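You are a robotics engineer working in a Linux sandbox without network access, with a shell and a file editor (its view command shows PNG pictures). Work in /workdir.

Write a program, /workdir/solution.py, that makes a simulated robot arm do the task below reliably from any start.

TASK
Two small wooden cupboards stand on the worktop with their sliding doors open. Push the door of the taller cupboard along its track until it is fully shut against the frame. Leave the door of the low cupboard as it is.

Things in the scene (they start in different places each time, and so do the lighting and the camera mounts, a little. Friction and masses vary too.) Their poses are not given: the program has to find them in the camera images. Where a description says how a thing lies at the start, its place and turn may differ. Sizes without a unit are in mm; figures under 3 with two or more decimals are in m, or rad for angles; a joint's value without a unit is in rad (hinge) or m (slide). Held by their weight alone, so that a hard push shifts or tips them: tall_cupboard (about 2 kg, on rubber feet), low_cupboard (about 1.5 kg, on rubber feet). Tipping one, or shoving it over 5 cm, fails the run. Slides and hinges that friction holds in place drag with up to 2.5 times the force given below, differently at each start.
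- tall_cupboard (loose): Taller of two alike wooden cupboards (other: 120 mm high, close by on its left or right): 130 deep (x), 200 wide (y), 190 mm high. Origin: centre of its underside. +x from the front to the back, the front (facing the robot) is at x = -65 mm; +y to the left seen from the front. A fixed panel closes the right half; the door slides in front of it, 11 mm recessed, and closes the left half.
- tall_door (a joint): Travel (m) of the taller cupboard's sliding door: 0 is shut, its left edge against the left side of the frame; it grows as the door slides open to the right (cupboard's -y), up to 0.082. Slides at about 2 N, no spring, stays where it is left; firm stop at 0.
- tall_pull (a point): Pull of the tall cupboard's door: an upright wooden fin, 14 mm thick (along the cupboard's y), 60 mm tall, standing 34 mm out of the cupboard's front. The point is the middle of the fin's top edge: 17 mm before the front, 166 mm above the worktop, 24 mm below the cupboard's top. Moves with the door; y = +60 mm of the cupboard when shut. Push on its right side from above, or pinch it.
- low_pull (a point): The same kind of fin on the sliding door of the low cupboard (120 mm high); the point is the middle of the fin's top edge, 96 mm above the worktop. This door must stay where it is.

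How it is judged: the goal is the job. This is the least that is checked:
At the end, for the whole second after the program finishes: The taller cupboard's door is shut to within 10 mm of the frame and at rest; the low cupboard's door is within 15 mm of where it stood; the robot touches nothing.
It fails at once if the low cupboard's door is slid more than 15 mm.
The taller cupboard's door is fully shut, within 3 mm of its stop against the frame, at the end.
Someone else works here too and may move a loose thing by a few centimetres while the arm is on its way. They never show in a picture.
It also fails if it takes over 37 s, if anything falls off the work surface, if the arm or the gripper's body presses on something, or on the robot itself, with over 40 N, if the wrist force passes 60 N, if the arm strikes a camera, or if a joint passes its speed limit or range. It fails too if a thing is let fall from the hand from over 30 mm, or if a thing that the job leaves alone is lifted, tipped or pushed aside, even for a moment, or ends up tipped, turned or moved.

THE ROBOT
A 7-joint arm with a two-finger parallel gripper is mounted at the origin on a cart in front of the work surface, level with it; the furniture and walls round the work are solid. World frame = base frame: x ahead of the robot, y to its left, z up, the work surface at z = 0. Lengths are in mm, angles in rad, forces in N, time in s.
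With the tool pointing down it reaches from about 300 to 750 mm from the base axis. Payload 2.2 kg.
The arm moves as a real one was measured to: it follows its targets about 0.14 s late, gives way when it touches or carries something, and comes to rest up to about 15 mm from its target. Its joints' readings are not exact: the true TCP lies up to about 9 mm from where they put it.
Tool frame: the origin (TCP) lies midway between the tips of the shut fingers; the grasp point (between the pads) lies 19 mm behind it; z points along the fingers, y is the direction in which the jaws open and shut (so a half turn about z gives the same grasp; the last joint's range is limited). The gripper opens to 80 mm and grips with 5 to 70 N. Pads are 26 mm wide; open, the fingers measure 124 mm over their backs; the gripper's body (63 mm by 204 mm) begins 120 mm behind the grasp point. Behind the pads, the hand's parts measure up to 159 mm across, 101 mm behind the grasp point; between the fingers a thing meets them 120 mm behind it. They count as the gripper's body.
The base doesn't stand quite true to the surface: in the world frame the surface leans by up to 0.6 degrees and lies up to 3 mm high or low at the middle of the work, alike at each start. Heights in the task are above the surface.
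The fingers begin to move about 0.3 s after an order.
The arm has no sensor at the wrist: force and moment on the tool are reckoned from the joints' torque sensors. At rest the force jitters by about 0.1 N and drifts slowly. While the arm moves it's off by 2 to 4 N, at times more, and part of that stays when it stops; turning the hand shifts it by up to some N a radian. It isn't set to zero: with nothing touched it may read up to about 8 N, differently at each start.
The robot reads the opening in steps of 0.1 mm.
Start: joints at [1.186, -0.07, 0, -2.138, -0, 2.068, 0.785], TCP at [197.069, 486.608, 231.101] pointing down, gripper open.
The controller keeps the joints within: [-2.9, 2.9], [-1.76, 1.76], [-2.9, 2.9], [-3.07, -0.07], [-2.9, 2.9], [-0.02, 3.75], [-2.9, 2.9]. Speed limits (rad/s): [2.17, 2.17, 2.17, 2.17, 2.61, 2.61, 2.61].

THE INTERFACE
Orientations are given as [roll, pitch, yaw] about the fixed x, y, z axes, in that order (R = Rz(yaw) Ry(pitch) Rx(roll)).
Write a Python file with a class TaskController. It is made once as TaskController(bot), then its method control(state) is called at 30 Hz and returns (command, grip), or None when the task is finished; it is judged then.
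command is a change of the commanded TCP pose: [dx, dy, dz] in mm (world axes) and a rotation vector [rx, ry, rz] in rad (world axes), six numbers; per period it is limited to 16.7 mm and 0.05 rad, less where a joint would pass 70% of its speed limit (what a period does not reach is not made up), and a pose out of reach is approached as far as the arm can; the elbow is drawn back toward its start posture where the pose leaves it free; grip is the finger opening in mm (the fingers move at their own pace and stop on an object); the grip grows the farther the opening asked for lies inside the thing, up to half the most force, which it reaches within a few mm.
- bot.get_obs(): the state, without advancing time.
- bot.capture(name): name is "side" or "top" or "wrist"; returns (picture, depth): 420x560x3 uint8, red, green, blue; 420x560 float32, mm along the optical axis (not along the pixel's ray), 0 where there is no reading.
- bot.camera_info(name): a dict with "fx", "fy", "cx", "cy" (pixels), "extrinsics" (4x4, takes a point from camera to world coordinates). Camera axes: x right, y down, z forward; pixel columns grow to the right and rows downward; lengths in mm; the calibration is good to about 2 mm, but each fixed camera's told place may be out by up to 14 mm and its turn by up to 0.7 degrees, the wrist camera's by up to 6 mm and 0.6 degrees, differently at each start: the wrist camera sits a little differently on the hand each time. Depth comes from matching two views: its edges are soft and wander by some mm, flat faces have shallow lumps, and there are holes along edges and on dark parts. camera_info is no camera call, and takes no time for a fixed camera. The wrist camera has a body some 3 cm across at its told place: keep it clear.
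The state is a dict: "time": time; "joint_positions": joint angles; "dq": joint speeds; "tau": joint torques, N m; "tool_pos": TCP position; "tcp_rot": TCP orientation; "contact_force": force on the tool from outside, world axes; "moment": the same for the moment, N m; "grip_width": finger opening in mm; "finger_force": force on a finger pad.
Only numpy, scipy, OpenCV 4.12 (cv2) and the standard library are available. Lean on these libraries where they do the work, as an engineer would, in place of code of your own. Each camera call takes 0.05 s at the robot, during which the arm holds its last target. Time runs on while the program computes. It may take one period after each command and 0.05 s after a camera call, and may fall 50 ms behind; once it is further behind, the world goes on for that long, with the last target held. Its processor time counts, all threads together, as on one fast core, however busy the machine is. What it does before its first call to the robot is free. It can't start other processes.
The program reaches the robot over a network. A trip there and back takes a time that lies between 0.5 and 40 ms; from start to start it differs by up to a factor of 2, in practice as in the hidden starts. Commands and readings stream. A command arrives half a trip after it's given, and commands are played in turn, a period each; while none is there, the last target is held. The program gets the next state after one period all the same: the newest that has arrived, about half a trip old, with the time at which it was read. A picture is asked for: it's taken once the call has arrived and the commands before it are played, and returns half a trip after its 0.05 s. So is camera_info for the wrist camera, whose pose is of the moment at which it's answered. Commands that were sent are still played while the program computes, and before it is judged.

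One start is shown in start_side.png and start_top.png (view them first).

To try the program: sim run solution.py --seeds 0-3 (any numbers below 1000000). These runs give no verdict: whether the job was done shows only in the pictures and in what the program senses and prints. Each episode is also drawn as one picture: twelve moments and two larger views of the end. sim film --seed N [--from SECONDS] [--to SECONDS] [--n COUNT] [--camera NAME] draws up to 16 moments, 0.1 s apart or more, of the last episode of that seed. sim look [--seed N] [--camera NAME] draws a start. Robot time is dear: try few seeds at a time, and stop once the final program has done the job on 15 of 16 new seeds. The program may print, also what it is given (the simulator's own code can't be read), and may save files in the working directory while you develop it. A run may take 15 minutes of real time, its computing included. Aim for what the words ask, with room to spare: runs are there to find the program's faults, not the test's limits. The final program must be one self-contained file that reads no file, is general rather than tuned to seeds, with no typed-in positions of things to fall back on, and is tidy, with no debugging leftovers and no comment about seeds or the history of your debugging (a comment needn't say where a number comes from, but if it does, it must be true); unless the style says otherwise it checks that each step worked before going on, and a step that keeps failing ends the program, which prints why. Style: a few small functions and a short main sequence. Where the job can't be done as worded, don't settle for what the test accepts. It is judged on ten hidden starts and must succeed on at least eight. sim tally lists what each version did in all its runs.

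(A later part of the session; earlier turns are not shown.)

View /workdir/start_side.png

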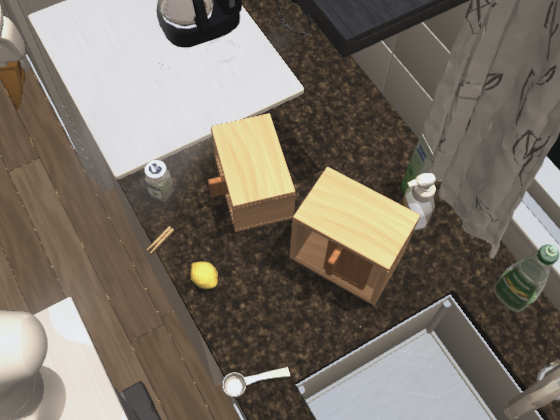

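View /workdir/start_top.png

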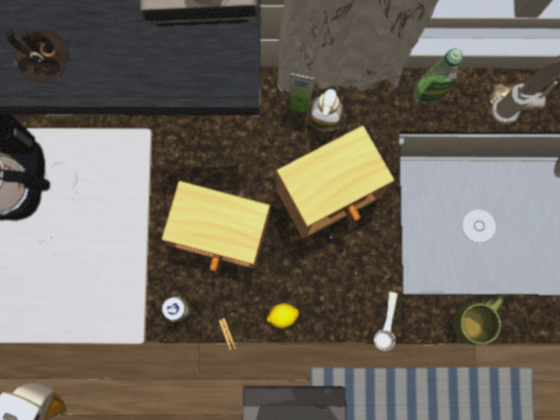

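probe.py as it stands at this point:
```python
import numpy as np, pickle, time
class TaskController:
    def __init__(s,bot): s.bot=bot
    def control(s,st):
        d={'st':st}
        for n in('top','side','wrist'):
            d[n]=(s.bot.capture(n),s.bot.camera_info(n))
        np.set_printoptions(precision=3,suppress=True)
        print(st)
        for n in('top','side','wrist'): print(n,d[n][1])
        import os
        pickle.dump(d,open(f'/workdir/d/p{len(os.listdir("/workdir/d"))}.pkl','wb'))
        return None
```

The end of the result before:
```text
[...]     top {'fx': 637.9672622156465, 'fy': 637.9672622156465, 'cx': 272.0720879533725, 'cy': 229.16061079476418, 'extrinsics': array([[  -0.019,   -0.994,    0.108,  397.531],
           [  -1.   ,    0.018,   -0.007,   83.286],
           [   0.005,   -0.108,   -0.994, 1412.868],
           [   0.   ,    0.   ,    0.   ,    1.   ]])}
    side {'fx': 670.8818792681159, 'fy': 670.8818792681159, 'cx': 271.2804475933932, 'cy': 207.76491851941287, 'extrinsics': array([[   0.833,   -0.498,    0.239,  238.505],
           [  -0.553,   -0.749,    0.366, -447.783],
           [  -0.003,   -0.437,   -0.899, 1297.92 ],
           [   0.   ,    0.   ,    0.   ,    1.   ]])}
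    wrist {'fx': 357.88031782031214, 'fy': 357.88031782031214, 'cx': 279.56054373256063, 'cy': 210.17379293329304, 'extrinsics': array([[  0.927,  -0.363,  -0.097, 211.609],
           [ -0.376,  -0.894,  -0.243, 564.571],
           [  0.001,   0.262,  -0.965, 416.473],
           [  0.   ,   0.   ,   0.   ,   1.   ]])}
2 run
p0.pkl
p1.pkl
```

```bash
cd /workdir; cat > v.py <<'E'
import pickle,numpy as np,cv2,sys
from scipy.spatial.transform import Rotation as Ro
np.set_printoptions(precision=3,suppress=True)
def cloud(dep,i):
    v,u=np.mgrid[:420,:560]
    P=np.stack([(u-i['cx'])/i['fx']*dep,(v-i['cy'])/i['fy']*dep,dep],-1)
    T=i['extrinsics'];return P@T[:3,:3].T+T[:3,3]
if __name__=='__main__':
  rows=[]
  for k in (0,1):
    d=pickle.load(open(f'd/p{k}.pkl','rb'));r=[]
    for n in('top','side','wrist'):
        (im,dep),i=d[n];P=cloud(dep,i)
        z=np.clip((P[...,2]+20)/(260 if n!='wrist' else 450),0,1);c=cv2.applyColorMap((z*255).astype('u1'),cv2.COLORMAP_TURBO);c[dep==0]=0;r.append(c)
    rows.append(np.hstack(r))
    R=Ro.from_euler('xyz',d['st']['tcp_rot']).as_matrix()
    T=d['wrist'][1]['extrinsics'];print(R.T@T[:3,:3],R.T@(T[:3,3]-d['st']['tool_pos']))
    (im,dep),i=d['top'];P=cloud(dep,i)
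    m=(P[...,2]>260)&(dep>0)
    for y in range(-400,700,100):
        q=P[m&(abs(P[...,1]-y)<50)&(P[...,0]>500)]
        if len(q):print(y,q[:,0].min(),np.percentile(q[:,2],[5,50,95]))
  cv2.imwrite('m.png',np.vstack(rows))
E
python3 v.py
```

View /workdir/m.png

```text
[[ 0.    -0.965 -0.261]
 [ 1.     0.     0.001]
 [-0.001 -0.261  0.965]] [  77.486  -16.33  -185.558]
-200 909.687331232211 [269.919 349.526 425.537]
-100 910.1400494359323 [270.742 356.982 421.534]
0 909.7566115716536 [269.202 356.284 425.089]
100 721.7185731624469 [288.137 503.462 526.314]
200 722.8514735935842 [496.795 504.178 538.669]
300 722.1768800594114 [497.541 502.424 506.756]
400 723.8254718063636 [494.788 503.322 540.161]
500 726.8891129523162 [483.222 502.676 539.397]
600 781.5013702521956 [264.455 278.778 279.407]
[[ 0.    -0.965 -0.261]
 [ 1.     0.     0.001]
 [-0.001 -0.261  0.965]] [  77.485  -16.329 -185.554]
-400 655.5913915621692 [262.657 285.148 318.916]
-200 905.4144166187965 [264.494 302.299 343.699]
-100 897.7738339233996 [265.814 312.311 354.259]
0 891.2300673312413 [266.559 318.545 367.2  ]
100 704.8082799245262 [292.83  492.639 497.123]
200 705.6851680688567 [487.58  494.165 497.912]
300 706.0393396786519 [487.107 494.41  498.229]
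400 703.8065074322053 [487.679 495.472 529.68 ]
500 705.6553737127388 [456.778 496.413 523.252]
600 755.4749468753286 [269.58  278.168 290.578]
```

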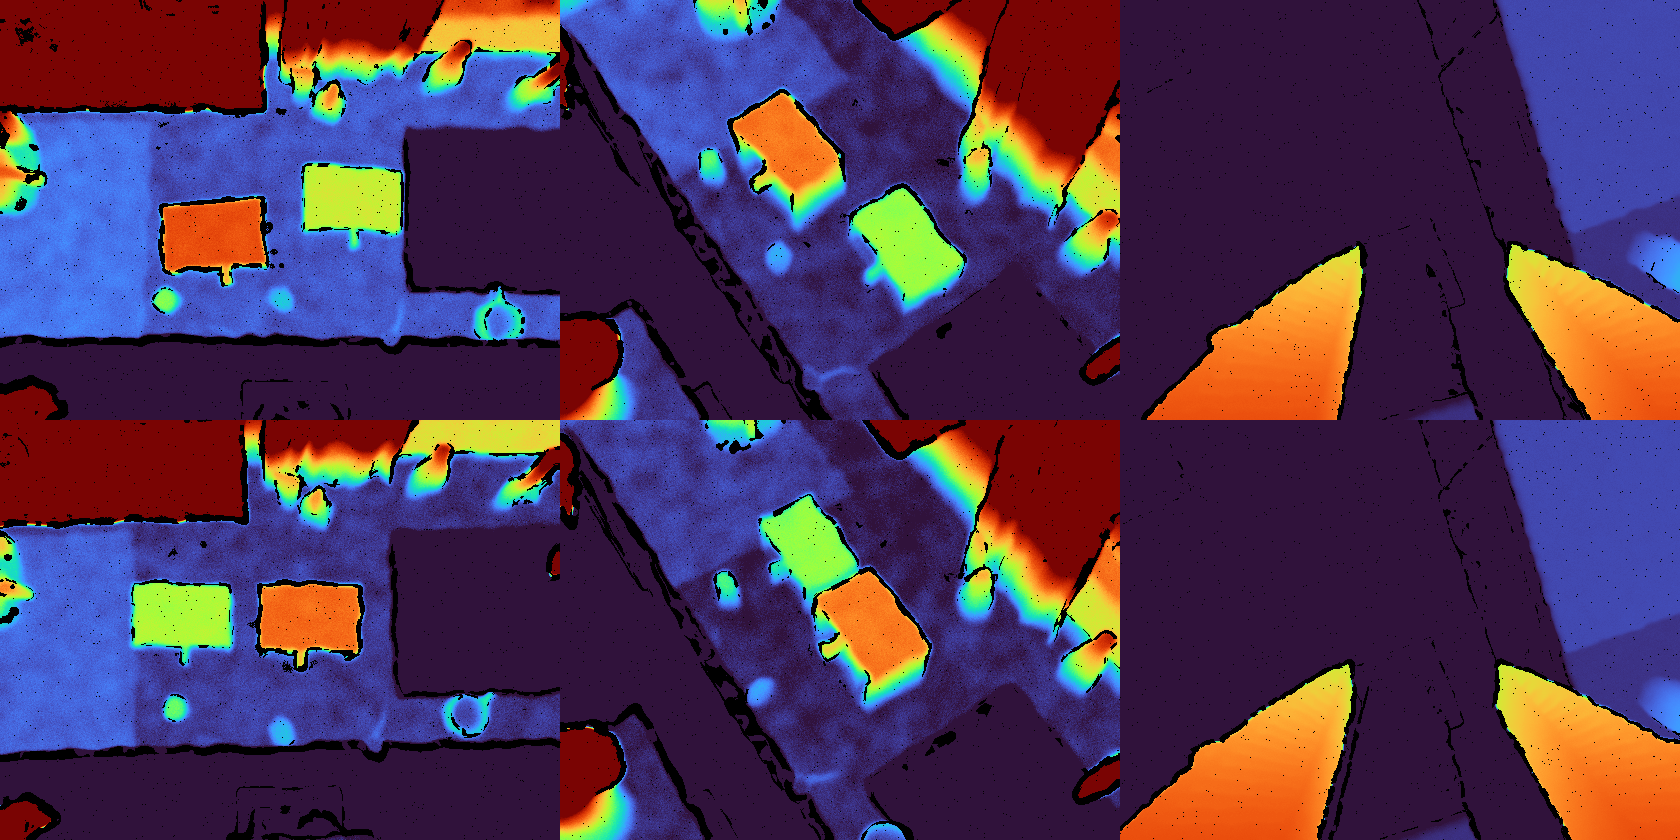

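```bash
cd /workdir; cat > probe.py <<'E'
import numpy as np, pickle, os, cv2
from scipy.spatial.transform import Rotation as Ro
def cloud(dep,i):
    v,u=np.mgrid[:420,:560]
    P=np.stack([(u-i['cx'])/i['fx']*dep,(v-i['cy'])/i['fy']*dep,dep],-1)
    T=i['extrinsics'];return P@T[:3,:3].T+T[:3,3]
class TaskController:
    def __init__(s,bot): s.bot=bot; s.g=s.main(); s.log=[]; s.pics=[]; s.grip=0
    def control(s,st):
        s.st=st
        c=next(s.g,None)
        if c is None:
            pickle.dump((s.log,s.pics),open(f'/workdir/d/h{len(os.listdir("/workdir/d"))}.pkl','wb'));return None
        s.log.append((st,s.p.copy()))
        return c,s.grip
    def move(s,p,R,T):
        n=int(T*30);dp=p-s.p;dr=(R*s.R.inv()).as_rotvec()
        for w in np.diff((1-np.cos(np.linspace(0,np.pi,n+1)))/2):
            s.p=s.p+dp*w
            yield np.r_[dp*w,dr*w]
        s.R=R
    def wait(s,T):
        for _ in range(int(T*30)): yield np.zeros(6)
    def snap(s,n='wrist'):
        s.pics.append((n,s.bot.capture(n),s.bot.camera_info(n),s.st))
        print(s.st['time'],s.st['tool_pos']-s.p,(Ro.from_euler('xyz',s.st['tcp_rot'])*s.R.inv()).as_rotvec(),s.st['joint_positions'],s.st['contact_force'])
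    def main(s):
        np.set_printoptions(precision=3,suppress=True)
        s.p=s.st['tool_pos'].copy();s.R=Ro.from_euler('xyz',s.st['tcp_rot'])
        s.snap('top');_,(im,dep),i,_=s.pics[-1]
        P=cloud(dep,i)
        m=((abs(P[...,2]-190)<30)&(dep>0)&(P[...,0]<800)&(P[...,0]>300)).astype('u1')
        m=cv2.morphologyEx(m,cv2.MORPH_CLOSE,np.ones((3,3)))
        m=cv2.morphologyEx(m,cv2.MORPH_OPEN,np.ones((13,13)))
        n,l,stt,_=cv2.connectedComponentsWithStats(m);k=1+stt[1:,4].argmax()
        c,sz,a=cv2.minAreaRect(P[(l==k)&(dep>0)&(abs(P[...,2]-190)<30)][:,:2].astype('f4'));print(c,sz,a)
        a=np.radians((a+45)%90-45)
        Z=Ro.from_euler('z',a);o=np.r_[c,0]
        def R(t): return Z*Ro.from_euler('y',-np.radians(t))*Ro.from_euler('x',np.pi)
        yield from s.move(s.p+[0,0,50],s.R,.6)
        yield from s.move(o+Z.apply([-90,-20,270]),R(20),3)
        yield from s.wait(.7); s.snap()
        yield from s.move(o+Z.apply([-90,-50,220]),R(20),1)
        yield from s.wait(.7); s.snap()
        yield from s.move(o+Z.apply([-90,-50,220]),R(32),1)
        yield from s.wait(.7); s.snap()
        yield from s.move(o+Z.apply([-90,50,220]),R(32),3)
        yield from s.wait(.7); s.snap()
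        s.grip=80
        yield from s.wait(1.5); s.snap()
E
sim run probe.py --seeds 2-3; ls d
```

```text
seed 2: ran (14.8 s)
  peaks (forces smoothed over 0.04 s; joint_speed as a share of its limit): {'wrist_N': 0.91, 'joint_speed': 0.21}
  printed:
    0.0 [0. 0. 0.] [0. 0. 0.] [ 1.186 -0.069 -0.001 -2.137 -0.     2.068  0.785] [-0.137  0.284 -1.712]
    (513.1213989257812, 101.77522277832031) (198.3372802734375, 127.32142639160156) 84.09820556640625
    4.3667 [ 1.528  0.677 -2.   ] [-0.01   0.015  0.014] [ 0.39  -0.657 -0.102 -2.681 -0.271  2.317  1.327] [-0.784 -1.279 -0.225]
    6.1667 [-2.159  1.049  0.872] [-0.003  0.006 -0.005] [ 0.279 -0.657 -0.087 -2.815 -0.258  2.472  1.272] [-2.862 -0.693 -0.645]
    7.975 [ 0.863  5.738 -5.853] [0.01  0.031 0.016] [ 0.174 -0.745  0.026 -2.99  -0.305  2.738  1.322] [-3.28  -1.403 -2.818]
    11.7833 [-2.878 -6.052 -1.06 ] [-0.002 -0.004  0.006] [ 0.185 -0.634  0.288 -2.89  -0.312  2.744  1.602] [-2.105 -3.108 -1.186]
    13.3917 [-2.848 -5.082 -1.077] [-0.002 -0.006  0.007] [ 0.197 -0.631  0.274 -2.889 -0.335  2.744  1.62 ] [-2.246 -3.532 -1.232]
seed 3: ran (14.82 s)
  peaks (forces smoothed over 0.04 s; joint_speed as a share of its limit): {'wrist_N': 0.93, 'joint_speed': 0.3}
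  printed:
    0.0 [0. 0. 0.] [0. 0. 0.] [ 1.186 -0.069 -0.001 -2.137  0.     2.068  0.785] [0.917 0.967 1.981]
    (551.9603881835938, -97.51374816894531) (202.1730194091797, 129.86363220214844) 75.04059600830078
    4.3667 [-6.155  3.702 -2.109] [ 0.003  0.003 -0.002] [ 0.089 -0.593 -0.263 -2.638 -0.266  2.391  1.057] [-0.589 -2.12   1.241]
    6.175 [-1.898  2.592  1.869] [ 0.001  0.007 -0.004] [-0.07  -0.508 -0.2   -2.708 -0.176  2.545  0.918] [ 1.984 -0.814  0.711]
    7.9833 [ 4.587  3.489 -6.265] [ 0.019  0.018 -0.004] [-0.162 -0.558 -0.13  -2.893 -0.165  2.872  0.909] [ 1.224 -2.686  0.696]
    11.7917 [-4.615  1.339 -4.075] [-0.001  0.005  0.017] [-0.163 -0.558  0.153 -2.888 -0.165  2.872  1.165] [ 0.295 -2.739  0.272]
    13.4 [-4.608  1.343 -4.067] [0.    0.005 0.014] [-0.163 -0.558  0.153 -2.888 -0.165  2.872  1.168] [ 0.165 -2.267 -0.429]
seed 2 drawn, picture: /workdir/pics/film_4_2.png
seed 3 drawn, picture: /workdir/pics/film_4_3.png
2 run
h2.pkl
h3.pkl
p0.pkl
p1.pkl
```

```bash
cd /workdir; cat > v2.py <<'E'
from v import *
rows=[]
for k in (2,3):
    log,pics=pickle.load(open(f'd/h{k}.pkl','rb'));r=[];r2=[]
    for n,(im,dep),i,st in [pics[j] for j in (1,2,4)]:
        P=cloud(dep,i)
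        z=np.clip((P[...,2]-100)/150,0,1);c=cv2.applyColorMap((z*255).astype('u1'),cv2.COLORMAP_TURBO);c[dep==0]=0;r.append(im[...,::-1]);r2.append(c)
    rows+=[np.hstack(r),np.hstack(r2)]
cv2.imwrite('m.png',np.vstack(rows))
E
python3 v2.py
```

View /workdir/m.png

View /workdir/pics/film_4_2.png

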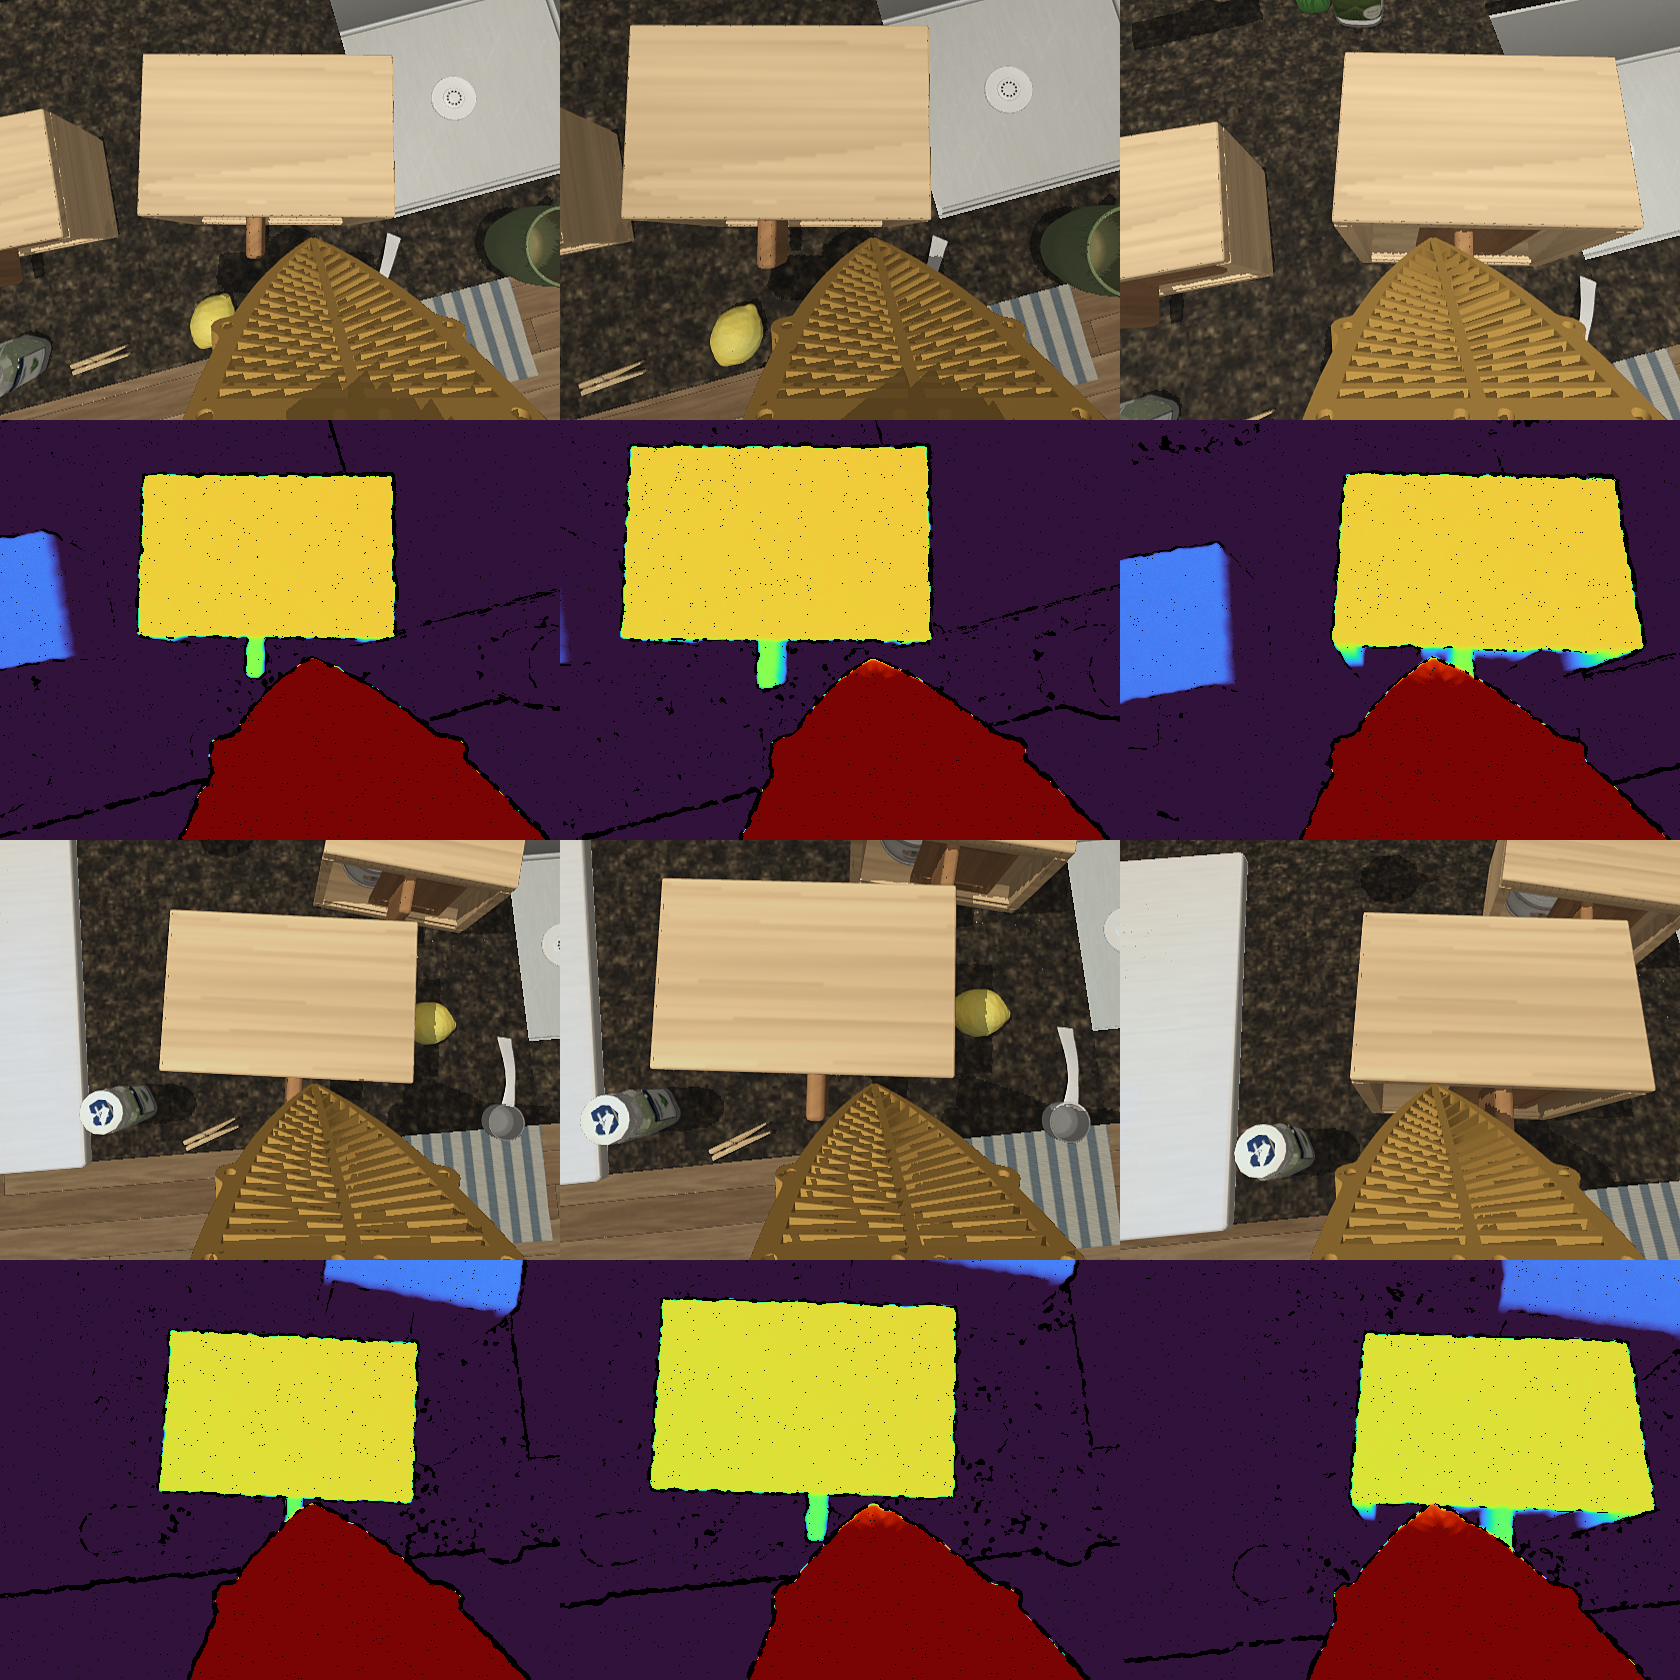

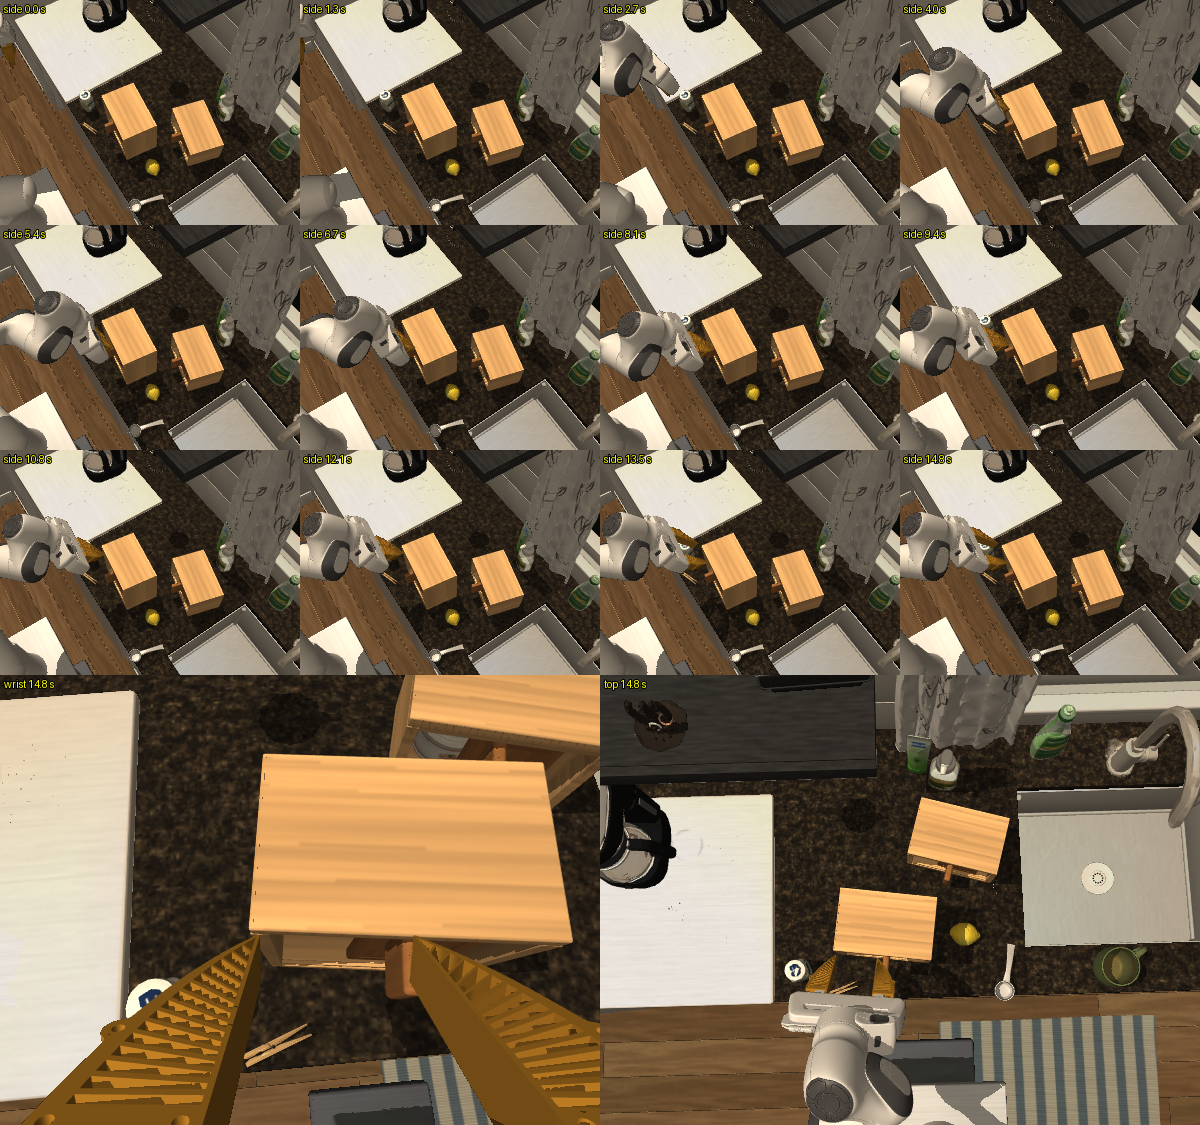

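```bash
cd /workdir; cat > v3.py <<'E'
from v import *
S=[]
for k in (0,1):
    d=pickle.load(open(f'd/p{k}.pkl','rb'));S.append((d['wrist'][0],d['wrist'][1],d['st']))
for k in (2,3):
    log,pics=pickle.load(open(f'd/h{k}.pkl','rb'));S.append(pics[-1][1:])
out=[]
for (im,dep),i,st in S:
    R=Ro.from_euler('xyz',st['tcp_rot']).as_matrix()
    Q=((cloud(dep,i)-st['tool_pos'])@R)[dep>0]
    Q=Q[(Q[:,2]<12)&(abs(Q[:,1])<90)]
    print('---')
    for sg in(-1,1):
        F=Q[Q[:,1]*sg>0];print('tip z',np.percentile(F[:,2],[99,99.9]))
        for z in(-5,-20,-40,-60,-80):
            q=F[abs(F[:,2]-z)<3]
            if len(q):print(z,len(q),'x',np.percentile(q[:,0],[2,50,90]),'|y|',np.percentile(q[:,1]*sg,[2,10,98]))
    c=np.zeros((450,800,3),'u1')
    for p in Q:
        if p[2]>-130:
            c[int(p[2]*3+400),int(p[1]*3+280)]=255; c[int(p[2]*3+400),np.clip(int(p[0]*3+680),0,799)]=(0,255,0) if p[1]>0 else (0,0,255)
    out.append(c)
cv2.imwrite('m.png',np.vstack([np.hstack(out[:2]),np.hstack(out[2:])]))
log,pics=pickle.load(open(f'd/h2.pkl','rb'))
for st,p in log[235:350:4]: print(round(st['time'],2),st['tool_pos']-p,st['contact_force'])
E
python3 v3.py
```

View /workdir/m.png

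```text
---
tip z [-16.431   1.236]
-5 36 x [-34.241  -0.019   7.178] |y| [37.728 37.831 65.324]
-20 180 x [-17.673   6.157   8.074] |y| [36.618 36.79  72.753]
-40 389 x [-15.346   6.98    8.716] |y| [36.228 36.627 62.42 ]
-60 630 x [-12.538   7.829   9.03 ] |y| [36.113 36.516 69.42 ]
-80 1261 x [-10.665   8.279   9.266] |y| [36.117 36.55  73.736]
tip z [-10.002   3.054]
-5 81 x [-35.176  -1.289   8.554] |y| [43.339 43.615 80.804]
-20 356 x [-17.574   5.465   8.892] |y| [42.954 43.194 63.353]
-40 604 x [-16.526   5.631   9.053] |y| [43.228 43.55  66.435]
-60 960 x [-14.466   6.804   9.485] |y| [43.018 43.478 73.203]
-80 1672 x [-14.016   7.598   9.421] |y| [43.361 43.726 75.139]
---
tip z [-14.35    4.642]
-5 43 x [-26.597   5.183   8.597] |y| [42.962 43.23  82.983]
-20 204 x [-15.141   7.256   9.661] |y| [42.227 42.392 59.034]
-40 419 x [-13.172   7.816   9.608] |y| [42.023 42.439 77.475]
-60 707 x [-14.22    8.423   9.851] |y| [41.621 42.214 72.625]
-80 1409 x [-11.321   9.055  10.018] |y| [42.204 42.478 80.026]
tip z [-10.237   6.772]
-5 80 x [-61.859  -0.363   8.793] |y| [37.735 37.943 84.307]
-20 316 x [-16.891   6.358   9.677] |y| [37.268 37.415 59.712]
-40 567 x [-15.785   6.789  10.145] |y| [37.451 37.723 64.953]
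-60 872 x [-14.795   8.044  10.126] |y| [37.226 37.518 70.248]
-80 1657 x [-13.476   8.882  10.362] |y| [37.379 37.758 73.68 ]
---
tip z [-15.873   6.162]
-5 55 x [-36.339  -0.126  10.41 ] |y| [38.113 38.605 82.708]
-20 190 x [-20.764  10.626  12.408] |y| [37.425 37.749 54.202]
-40 351 x [-14.563  10.843  12.489] |y| [37.901 38.101 62.81 ]
-60 646 x [-11.461  11.699  12.918] |y| [37.644 38.054 70.336]
-80 1191 x [-7.698 12.211 13.227] |y| [37.502 37.815 77.157]
tip z [-9.649  7.887]
-5 83 x [-22.2     1.249  10.857] |y| [41.654 41.821 84.498]
-20 329 x [-13.411   9.092  12.226] |y| [40.979 41.237 71.248]
-40 552 x [-16.229   8.736  12.464] |y| [41.127 41.407 68.247]
-60 888 x [-18.637  10.329  13.058] |y| [41.094 41.51  73.08 ]
-80 1542 x [-11.617  11.488  13.166] |y| [41.351 41.671 73.063]
---
tip z [-11.176   7.748]
-5 66 x [-26.941   5.573   7.079] |y| [36.513 36.939 53.925]
-20 203 x [-13.886   5.996   7.911] |y| [36.334 36.977 72.506]
-40 405 x [-15.637   6.543   8.339] |y| [36.903 37.245 75.393]
-60 729 x [-14.125   7.238   8.513] |y| [36.997 37.36  70.351]
-80 1426 x [-10.913   7.726   8.738] |y| [37.422 37.742 75.244]
tip z [-6.114  9.59 ]
-5 137 x [-22.071   0.41    7.126] |y| [41.744 41.991 69.92 ]
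-20 324 x [-22.041   2.34    7.354] |y| [41.483 41.704 62.148]
-40 596 x [-20.039   4.357   7.762] |y| [41.62  41.878 67.328]
-60 869 x [-17.528   5.726   7.856] |y| [41.264 41.615 71.641]
-80 1716 x [-15.398   6.368   7.989] |y| [41.251 41.661 74.853]
8.22 [ 4.397  2.767 -6.258] [ 1.182 -2.764  0.557]
8.36 [ 4.039  1.425 -6.238] [ 1.33  -3.133  0.986]
8.49 [ 3.643 -0.099 -6.167] [-0.025 -2.854 -0.064]
8.62 [ 3.244 -1.642 -6.04 ] [ 0.715 -1.617 -0.202]
8.76 [ 2.824 -3.202 -5.881] [ 0.175 -1.003  0.59 ]
8.89 [ 2.401 -4.697 -5.675] [ 0.328 -2.064  0.8  ]
9.03 [ 2.034 -5.733 -5.457] [ 0.921 -2.103  0.598]
9.16 [ 1.684 -6.421 -5.22 ] [-0.857 -3.287  0.517]
9.29 [ 1.259 -6.956 -5.029] [-0.324 -2.001  0.759]
9.43 [ 0.768 -7.33  -4.873] [ 0.641 -3.028  1.085]
9.56 [ 0.19  -7.521 -4.783] [ 1.547 -3.292  1.31 ]
9.69 [-0.47  -7.524 -4.766] [-0.04  -2.664  1.848]
9.82 [-1.206 -7.337 -4.822] [ 0.967 -2.842  0.647]
9.96 [-1.995 -6.982 -4.938] [ 0.035 -2.133  2.293]
10.09 [-2.83  -6.459 -5.13 ] [ 0.815 -2.037  0.119]
10.22 [-3.667 -5.791 -5.368] [ 0.673 -3.896  0.426]
10.36 [-4.474 -4.994 -5.638] [-0.047 -3.587  0.178]
10.49 [-5.197 -4.1   -5.895] [-0.788 -2.477  1.956]
10.62 [-5.489 -3.114 -5.719] [ 0.914 -2.907  0.725]
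10.76 [-5.376 -2.045 -5.175] [ 0.915 -2.82   0.151]
10.89 [-5.156 -0.903 -4.673] [ 0.444 -2.247  1.55 ]
11.03 [-4.898  0.268 -4.324] [ 1.159 -2.668  0.78 ]
11.16 [-4.673  1.194 -4.134] [ 0.989 -2.673  0.792]
11.29 [-4.615  1.341 -4.074] [ 0.633 -2.718  0.597]
11.43 [-4.608  1.344 -4.063] [ 0.604 -2.738  0.393]
11.56 [-4.612  1.337 -4.068] [ 0.493 -2.7    0.252]
11.69 [-4.612  1.343 -4.071] [ 0.419 -2.577  0.213]
11.93 [-4.616  1.341 -4.076] [ 0.445 -2.528  0.14 ]
12.07 [-4.617  1.345 -4.076] [ 0.347 -2.652  0.081]
```

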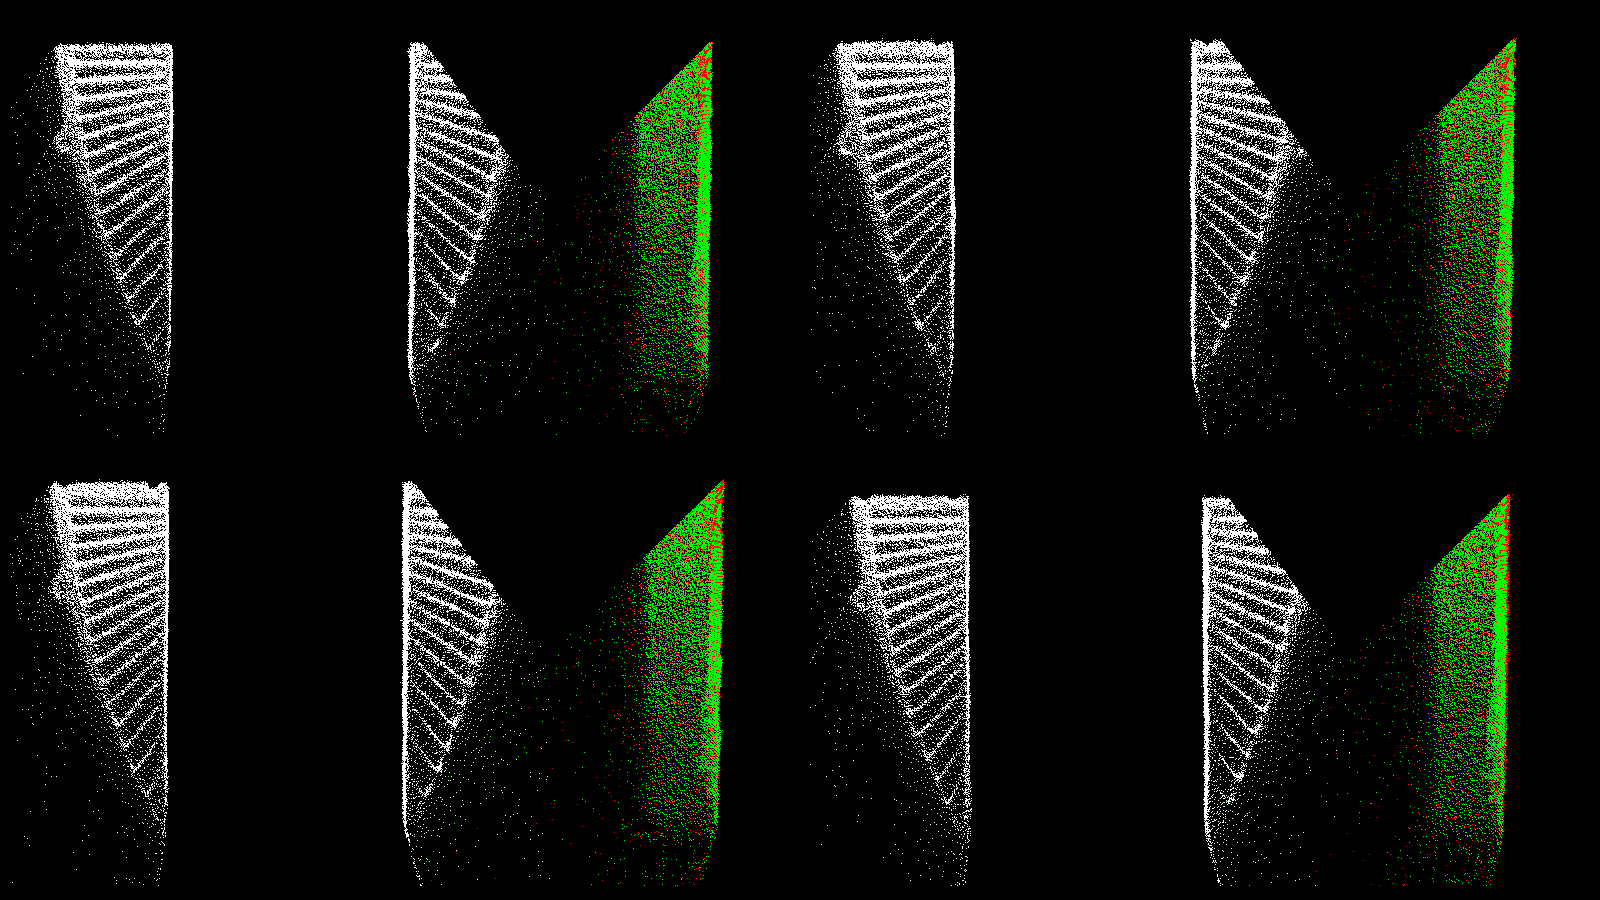

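```bash
cd /workdir; cat > solution.py <<'E'
"""Shut the sliding door of the taller cupboard.

The top camera finds the cupboard roughly and the wrist camera measures it and its pull.
The open jaws come down round the pull and the right pad pushes it to the stop. A last
look checks the door. Units: mm, rad, N, s.
"""
from collections import deque, namedtuple

import cv2
import numpy as np
from scipy.ndimage import gaussian_filter1d
from scipy.spatial.transform import Rotation

DT = 1 / 30
TIME_LIMIT = 37

# The cupboard frame lies in the middle of the top face, x to the back, y to the left.
DEPTH, WIDTH, HEIGHT = 130, 200, 190
PULL_X, PULL_Z, PULL_THICKNESS, PULL_SHUT_Y = -82, -24, 14, 60
SHUT_TOLERANCE = 1.5

OPENING = 80
TILT = np.radians(15)       # leans the hand away from the front; its camera looks straight down
HAND_X, HOVER_Z, PUSH_Z = PULL_X - 1, 70, PULL_Z - 21
LAG_PERIODS = 6             # from a command to the reading that shows it
TOUCH_FORCE = 8             # on the way down
STOP_FORCE = 8              # more than the door's drag, less than tips the cupboard
OVERTRAVEL = 2.5
PUSH_TIME = 11              # allowed for a push and the look after it

View = namedtuple("View", "image points info")


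class Failure(Exception):
    """A step that cannot be completed."""


class Frame(namedtuple("Frame", "origin rotation")):
    def to_world(self, points):
        return self.rotation.apply(points) + self.origin

    def to_local(self, points):
        return self.rotation.apply(points - self.origin, inverse=True)


def look(bot, camera):
    """A picture with the world point of each pixel (NaN where there is no depth)."""
    image, depth = bot.capture(camera)
    info = bot.camera_info(camera)
    pose = np.asarray(info["extrinsics"])
    z = np.where(depth > 0, depth, np.nan)
    v, u = np.indices(z.shape)
    points = np.dstack([(u - info["cx"]) / info["fx"] * z, (v - info["cy"]) / info["fy"] * z, z])
    return View(image, points @ pose[:3, :3].T + pose[:3, 3], info)


def solid(mask):
    """The mask with small holes filled and thin parts removed."""
    mask = cv2.morphologyEx(mask.astype(np.uint8), cv2.MORPH_CLOSE, np.ones((3, 3)))
    return cv2.morphologyEx(mask, cv2.MORPH_OPEN, np.ones((11, 11)))


def find_cupboard(view):
    """Frame of the flat patch most like the tall cupboard's top, and its error in size."""
    z = view.points[..., 2]
    count, labels = cv2.connectedComponents(solid(abs(z - HEIGHT) < 35))
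    best = None, np.inf
    for label in range(1, count):
        patch = labels == label
        level = np.nanmedian(z[patch])
        flat = patch & (abs(z - level) < 7)
        points = view.points[flat & (solid(flat) > 0)]
        if len(points) < 1000:
            continue
        centre, size, angle = cv2.minAreaRect(points[:, :2].astype(np.float32))
        if size[0] > size[1]:
            angle += 90
        error = max(abs(min(size) - DEPTH), abs(max(size) - WIDTH))
        if error < best[1]:
            facing_robot = Rotation.from_euler("z", (angle + 90) % 180 - 90, degrees=True)
            best = Frame(np.array([*centre, level]), facing_robot), error
    return best


def strip_middle(view, cupboard, x_range, y_guess, z, width):
    """Cupboard y of the middle of a level strip of known width, from its two colour edges."""
    step, search = 0.25, 4
    ys = y_guess + np.arange(-width / 2 - search, width / 2 + search + step / 2, step)
    x, y = np.meshgrid(np.arange(*x_range, 1.0), ys, indexing="ij")
    world = cupboard.to_world(np.column_stack([x.ravel(), y.ravel(), np.full(x.size, z)]))
    info, pose = view.info, np.asarray(view.info["extrinsics"])
    seen = (world - pose[:3, 3]) @ pose[:3, :3]
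    pixels = seen[:, :2] / seen[:, 2:] * [info["fx"], info["fy"]] + [info["cx"], info["cy"]]
    colours = cv2.remap(view.image, pixels.reshape(*x.shape, 2).astype(np.float32), None,
                        cv2.INTER_LINEAR).astype(float)
    slope = gaussian_filter1d(colours, 0.7 / step, axis=1, order=1)
    edge = np.linalg.norm(slope, axis=2).mean(axis=0)
    span = round(width / step)
    return ys[np.argmax(edge[:-span] * edge[span:])] + width / 2


def find_pull(view, cupboard):
    """Cupboard y of the pull and how far the door stands open; None if the pull isn't seen."""
    x, y, z = cupboard.to_local(view.points.reshape(-1, 3)).T
    on_pull = (abs(x - PULL_X + 2) < 11) & (abs(y) < WIDTH / 2 - 15) & (abs(z - PULL_Z) < 5)
    if on_pull.sum() < 60:
        return None
    pull_y = strip_middle(view, cupboard, (PULL_X - 10, PULL_X + 10), np.median(y[on_pull]),
                          PULL_Z, PULL_THICKNESS)
    middle = strip_middle(view, cupboard, (-DEPTH / 2 + 5, -DEPTH / 4), 0, 0, WIDTH)
    return pull_y, middle + PULL_SHUT_Y - pull_y


def find_pad(view, tool):
    """Tool y of the right pad's face as the wrist camera sees it, mounting error included."""
    x, y, z = tool.to_local(view.points.reshape(-1, 3)).T
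    finger = (abs(x) < 20) & (abs(y - OPENING / 2) < 15) & (abs(z + 30) < 15)
    if finger.sum() < 100:
        raise Failure("the wrist camera does not show the right finger")
    return np.percentile(y[finger], 15)


class Arm:
    """Leads the TCP along a reference and trims away the arm's slow tracking error.

    The motions are generators that yield one command a period.
    """

    def __init__(self, state):
        self.forces = deque(maxlen=5)
        self.sense(state)
        self.reference, self.rotation = self.tool
        self.commanded = self.reference
        self.past = deque([self.reference], maxlen=LAG_PERIODS)
        self.trim = np.zeros(3)

    def sense(self, state):
        self.time = state["time"]
        self.tool = Frame(np.array(state["tool_pos"]), Rotation.from_euler("xyz", state["tcp_rot"]))
        self.forces.append(state["contact_force"])
        self.force = np.mean(self.forces, axis=0)

    def step(self, shift, turn=(0, 0, 0), soft_axis=np.zeros(3)):
        """The command for one period. No error is trimmed along soft_axis."""
        error = self.past[0] - self.tool.origin
        error -= soft_axis * (error @ soft_axis)
        self.trim = np.clip(self.trim + 2.5 * DT * error, -20, 20)
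        self.reference = self.reference + shift
        self.rotation = Rotation.from_rotvec(turn) * self.rotation
        self.past.append(self.reference)
        before, self.commanded = self.commanded, self.reference + self.trim
        return np.r_[self.commanded - before, turn]

    def move(self, position, speed, rotation=None, settle=0.0, force_limit=np.inf):
        """Go straight to a pose at a mean speed. False if a force cut the move short."""
        shift = position - self.reference
        turn = np.zeros(3) if rotation is None else (rotation * self.rotation.inv()).as_rotvec()
        duration = max(np.linalg.norm(shift) / speed, np.linalg.norm(turn) / 0.6, 0.3)
        shares = np.diff(1 - np.cos(np.linspace(0, np.pi, round(duration / DT) + 1))) / 2
        free_force = self.force
        for share in np.r_[shares, np.zeros(round(settle / DT))]:
            if np.linalg.norm(self.force - free_force) > force_limit:
                return False
            yield self.step(share * shift, share * turn)
        return True

    def rest(self, duration):
        for _ in range(round(duration / DT)):
            yield np.zeros(6)


def survey(bot, arm, cupboard, y):
    """Look from above until two looks agree on the cupboard's place, as it may be moved."""
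    for _ in range(5):
        pointing_down = cupboard.rotation * Rotation.from_euler("xyz", [np.pi, -TILT, 0])
        hover = cupboard.to_world([HAND_X, np.clip(y, -10, 40), HOVER_Z])
        yield from arm.move(hover, 200, pointing_down, settle=0.3)
        yield from arm.rest(0.3)
        view = look(bot, "wrist")
        found, size_error = find_cupboard(view)
        if size_error > 60:
            found, size_error = find_cupboard(look(bot, "top"))
            cupboard = found if size_error < 25 else cupboard
            continue
        steady = np.linalg.norm(found.origin - cupboard.origin) < 5
        cupboard, pull = found, find_pull(view, found)
        if pull and steady and size_error < 8:
            return cupboard, *pull, find_pad(view, arm.tool)
        y = pull[0] if pull else (PULL_SHUT_Y if y < PULL_SHUT_Y / 2 else 0)
    raise Failure("no steady view of the tall cupboard and its pull")


def straddle(arm, cupboard, y):
    """Lower the open jaws round the pull. False if they meet something."""
    yield from arm.move(cupboard.to_world([HAND_X, y, 20]), 90)
    return (yield from arm.move(cupboard.to_world([HAND_X, y, PUSH_Z]), 45,
                                settle=0.3, force_limit=TOUCH_FORCE))


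def push(arm, cupboard, shut_y):
    """Push along the track, slowly at the end, until the stop is felt or must be reached."""
    along = cupboard.rotation.apply([0, 1, 0])
    free_force = arm.force
    while cupboard.to_local(arm.reference)[1] < shut_y + 30:
        remaining = shut_y - cupboard.to_local(arm.tool.origin)[1]
        if remaining < -OVERTRAVEL or (free_force - arm.force) @ along > STOP_FORCE:
            return
        speed = np.clip(1.5 * (remaining - 5), 7, 35)
        yield arm.step(speed * DT * along, soft_axis=along)


def withdraw(arm, cupboard):
    """Take the pad off the pull, then lift the fingers above the cupboard."""
    x, y, z = cupboard.to_local(arm.tool.origin)
    yield from arm.move(cupboard.to_world([x - 4, y - 12, z + 4]), 40)
    yield from arm.move(cupboard.to_world([x - 8, y - 20, 35]), 100)


def shut_door(bot, arm):
    cupboard, size_error = find_cupboard(look(bot, "top"))
    if size_error > 25:
        raise Failure("the top camera does not show the tall cupboard")
    yield from arm.move(np.r_[arm.reference[:2], HEIGHT + HOVER_Z + 20], 120)
    cupboard, pull_y, gap, pad_y = yield from survey(bot, arm, cupboard, 0)
    while gap > SHUT_TOLERANCE:
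        if arm.time > TIME_LIMIT - PUSH_TIME:
            raise Failure(f"no time for another push, the door is {gap:.1f} mm open")
        if (yield from straddle(arm, cupboard, pull_y + 10)):
            yield from push(arm, cupboard, pull_y + gap - PULL_THICKNESS / 2 + pad_y)
            pull_y = PULL_SHUT_Y
        yield from withdraw(arm, cupboard)
        cupboard, pull_y, gap, pad_y = yield from survey(bot, arm, cupboard, pull_y)
    print(f"Door shut: the measured gap is {gap:.1f} mm.")


class TaskController:
    def __init__(self, bot):
        self.arm = Arm(bot.get_obs())
        self.steps = shut_door(bot, self.arm)

    def control(self, state):
        self.arm.sense(state)
        try:
            return next(self.steps), OPENING
        except Failure as failure:
            print(f"Stopped: {failure}.")
        except StopIteration:
            pass
        return None
E
cat > hook.py <<'E'

import pickle,os
np.set_printoptions(precision=1,suppress=True)
LOG=dict(st=[],views=[],push=[],cups=[]);A=[]
_look,_fc,_fp,_push,_str,_pad=look,find_cupboard,find_pull,push,straddle,find_pad
def look(bot,c):
    v=_look(bot,c);LOG['views'].append((c,A[0].time,v.image,v.points.astype('f4'),v.info));return v
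def find_cupboard(v):
    f,e=_fc(v)
    print(f't={A[0].time:.1f}',LOG['views'][-1][0],f and f.origin,f and round(np.degrees(f.rotation.as_rotvec()[2]),1),'err %.1f'%e);return f,e
def find_pull(v,c):
    r=_fp(v,c);print('   pull,gap',r and np.array(r));return r
def straddle(arm,c,y):
    r=yield from _str(arm,c,y);print('   straddle',r,c.to_local(arm.tool.origin));return r
def push(arm,c,s):
    t=arm.time;f=arm.force
    yield from _push(arm,c,s)
    LOG['push'].append((t,arm.time,c.origin,c.rotation.as_matrix(),s,f))
    print(f'   push end t={arm.time:.1f} rem {s-c.to_local(arm.tool.origin)[1]:.1f}',c.to_local(arm.tool.origin),'F',c.rotation.inv().apply(arm.force-f))
_T=TaskController
class TaskController(_T):
    def control(s,st):
        A[:]=[s.arm];r=_T.control(s,st);LOG['st'].append((st,s.arm.reference,s.arm.commanded))
        if r is None:
            q=np.array([x[0]['joint_positions'] for x in LOG['st']]);n='r_%d_%d'%tuple(abs(LOG['views'][0][4]['extrinsics'][:2,3]*100))
            print('q4min %.2f q7 %.2f %.2f'%(q[:,3].min(),q[:,6].min(),q[:,6].max()),n)
            pickle.dump(LOG,open(f'/workdir/d/{n}.pkl','wb'))
        return r
E
cat solution.py hook.py > dev.py
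cat > off.py <<'E'
from v import *
import solution as S,time
for k in (0,1):
    d=pickle.load(open(f'd/p{k}.pkl','rb'))
    for n in ('top',):
        (im,dep),i=d[n];P=cloud(dep,i);P[dep==0]=np.nan;f,e=S.find_cupboard(S.View(im,P,i));print(f.origin,f.rotation.as_rotvec(),e)
for k in (2,3):
    log,pics=pickle.load(open(f'd/h{k}.pkl','rb'))
    for n,(im,dep),i,st in pics:
        P=cloud(dep,i);P[dep==0]=np.nan;v=S.View(im,P,i);t=time.time();f,e=S.find_cupboard(v);print(n,f.origin,np.degrees(f.rotation.as_rotvec()[2]),e,S.find_pull(v,f),time.time()-t)
    print(S.find_pad(v,S.Frame(st['tool_pos'],Ro.from_euler('xyz',st['tcp_rot']))))
E
python3 off.py
```

```text
[563.313 198.395 193.119] [0.    0.    0.067] 15.424270629882812
[595.991   1.544 183.066] [ 0.     0.    -0.038] 15.905654907226562
top [549.523 -94.173 192.066] -14.407081604003906 10.305892944335938 None 0.017960309982299805
wrist [550.567 -88.846 194.923] -15.277328491210938 0.9827728271484375 (np.float64(11.136149121043374), np.float64(48.863850878956626)) 0.017596006393432617
wrist [551.416 -87.601 194.779] -15.65925598144531 1.542236328125 (np.float64(8.813211443666999), np.float64(48.436788556333)) 0.02037811279296875
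wrist [549.988 -86.144 194.539] -15.5595703125 5.1543121337890625 (np.float64(8.79703949587611), np.float64(49.202960504123894)) 0.0235288143157959
wrist [550.151 -88.09  194.695] -15.246627807617188 4.6030731201171875 (np.float64(13.992803133381699), np.float64(47.7571968666183)) 0.0235593318939209
wrist [550.666 -88.26  194.692] -15.50774383544922 4.09283447265625 (np.float64(12.744160720722107), np.float64(48.75583927927789)) 0.025461912155151367
41.32398717394555
top [512.663 101.096 191.354] -7.064414978027344 9.416061401367188 None 0.030359506607055664
wrist [500.022  90.905 190.321] -8.024238586425781 0.48089599609375 (np.float64(-7.687617672535183), np.float64(68.18761767253518)) 0.020718097686767578
wrist [500.033  92.512 189.797] -7.857192993164063 1.40972900390625 (np.float64(-8.203056022365557), np.float64(66.20305602236556)) 0.02301502227783203
wrist [499.719  93.245 188.99 ] -7.768074035644531 3.513336181640625 (np.float64(-9.486683015974556), np.float64(67.73668301597456)) 0.02196979522705078
wrist [498.985  91.896 189.255] -7.084289550781249 4.46826171875 (np.float64(-3.3716732836864445), np.float64(66.62167328368645)) 0.021617889404296875
wrist [499.299  91.878 189.214] -7.69098663330078 5.8670806884765625 (np.float64(3.3458420203166552), np.float64(59.15415797968335)) 0.02232050895690918
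41.871263237023584
```

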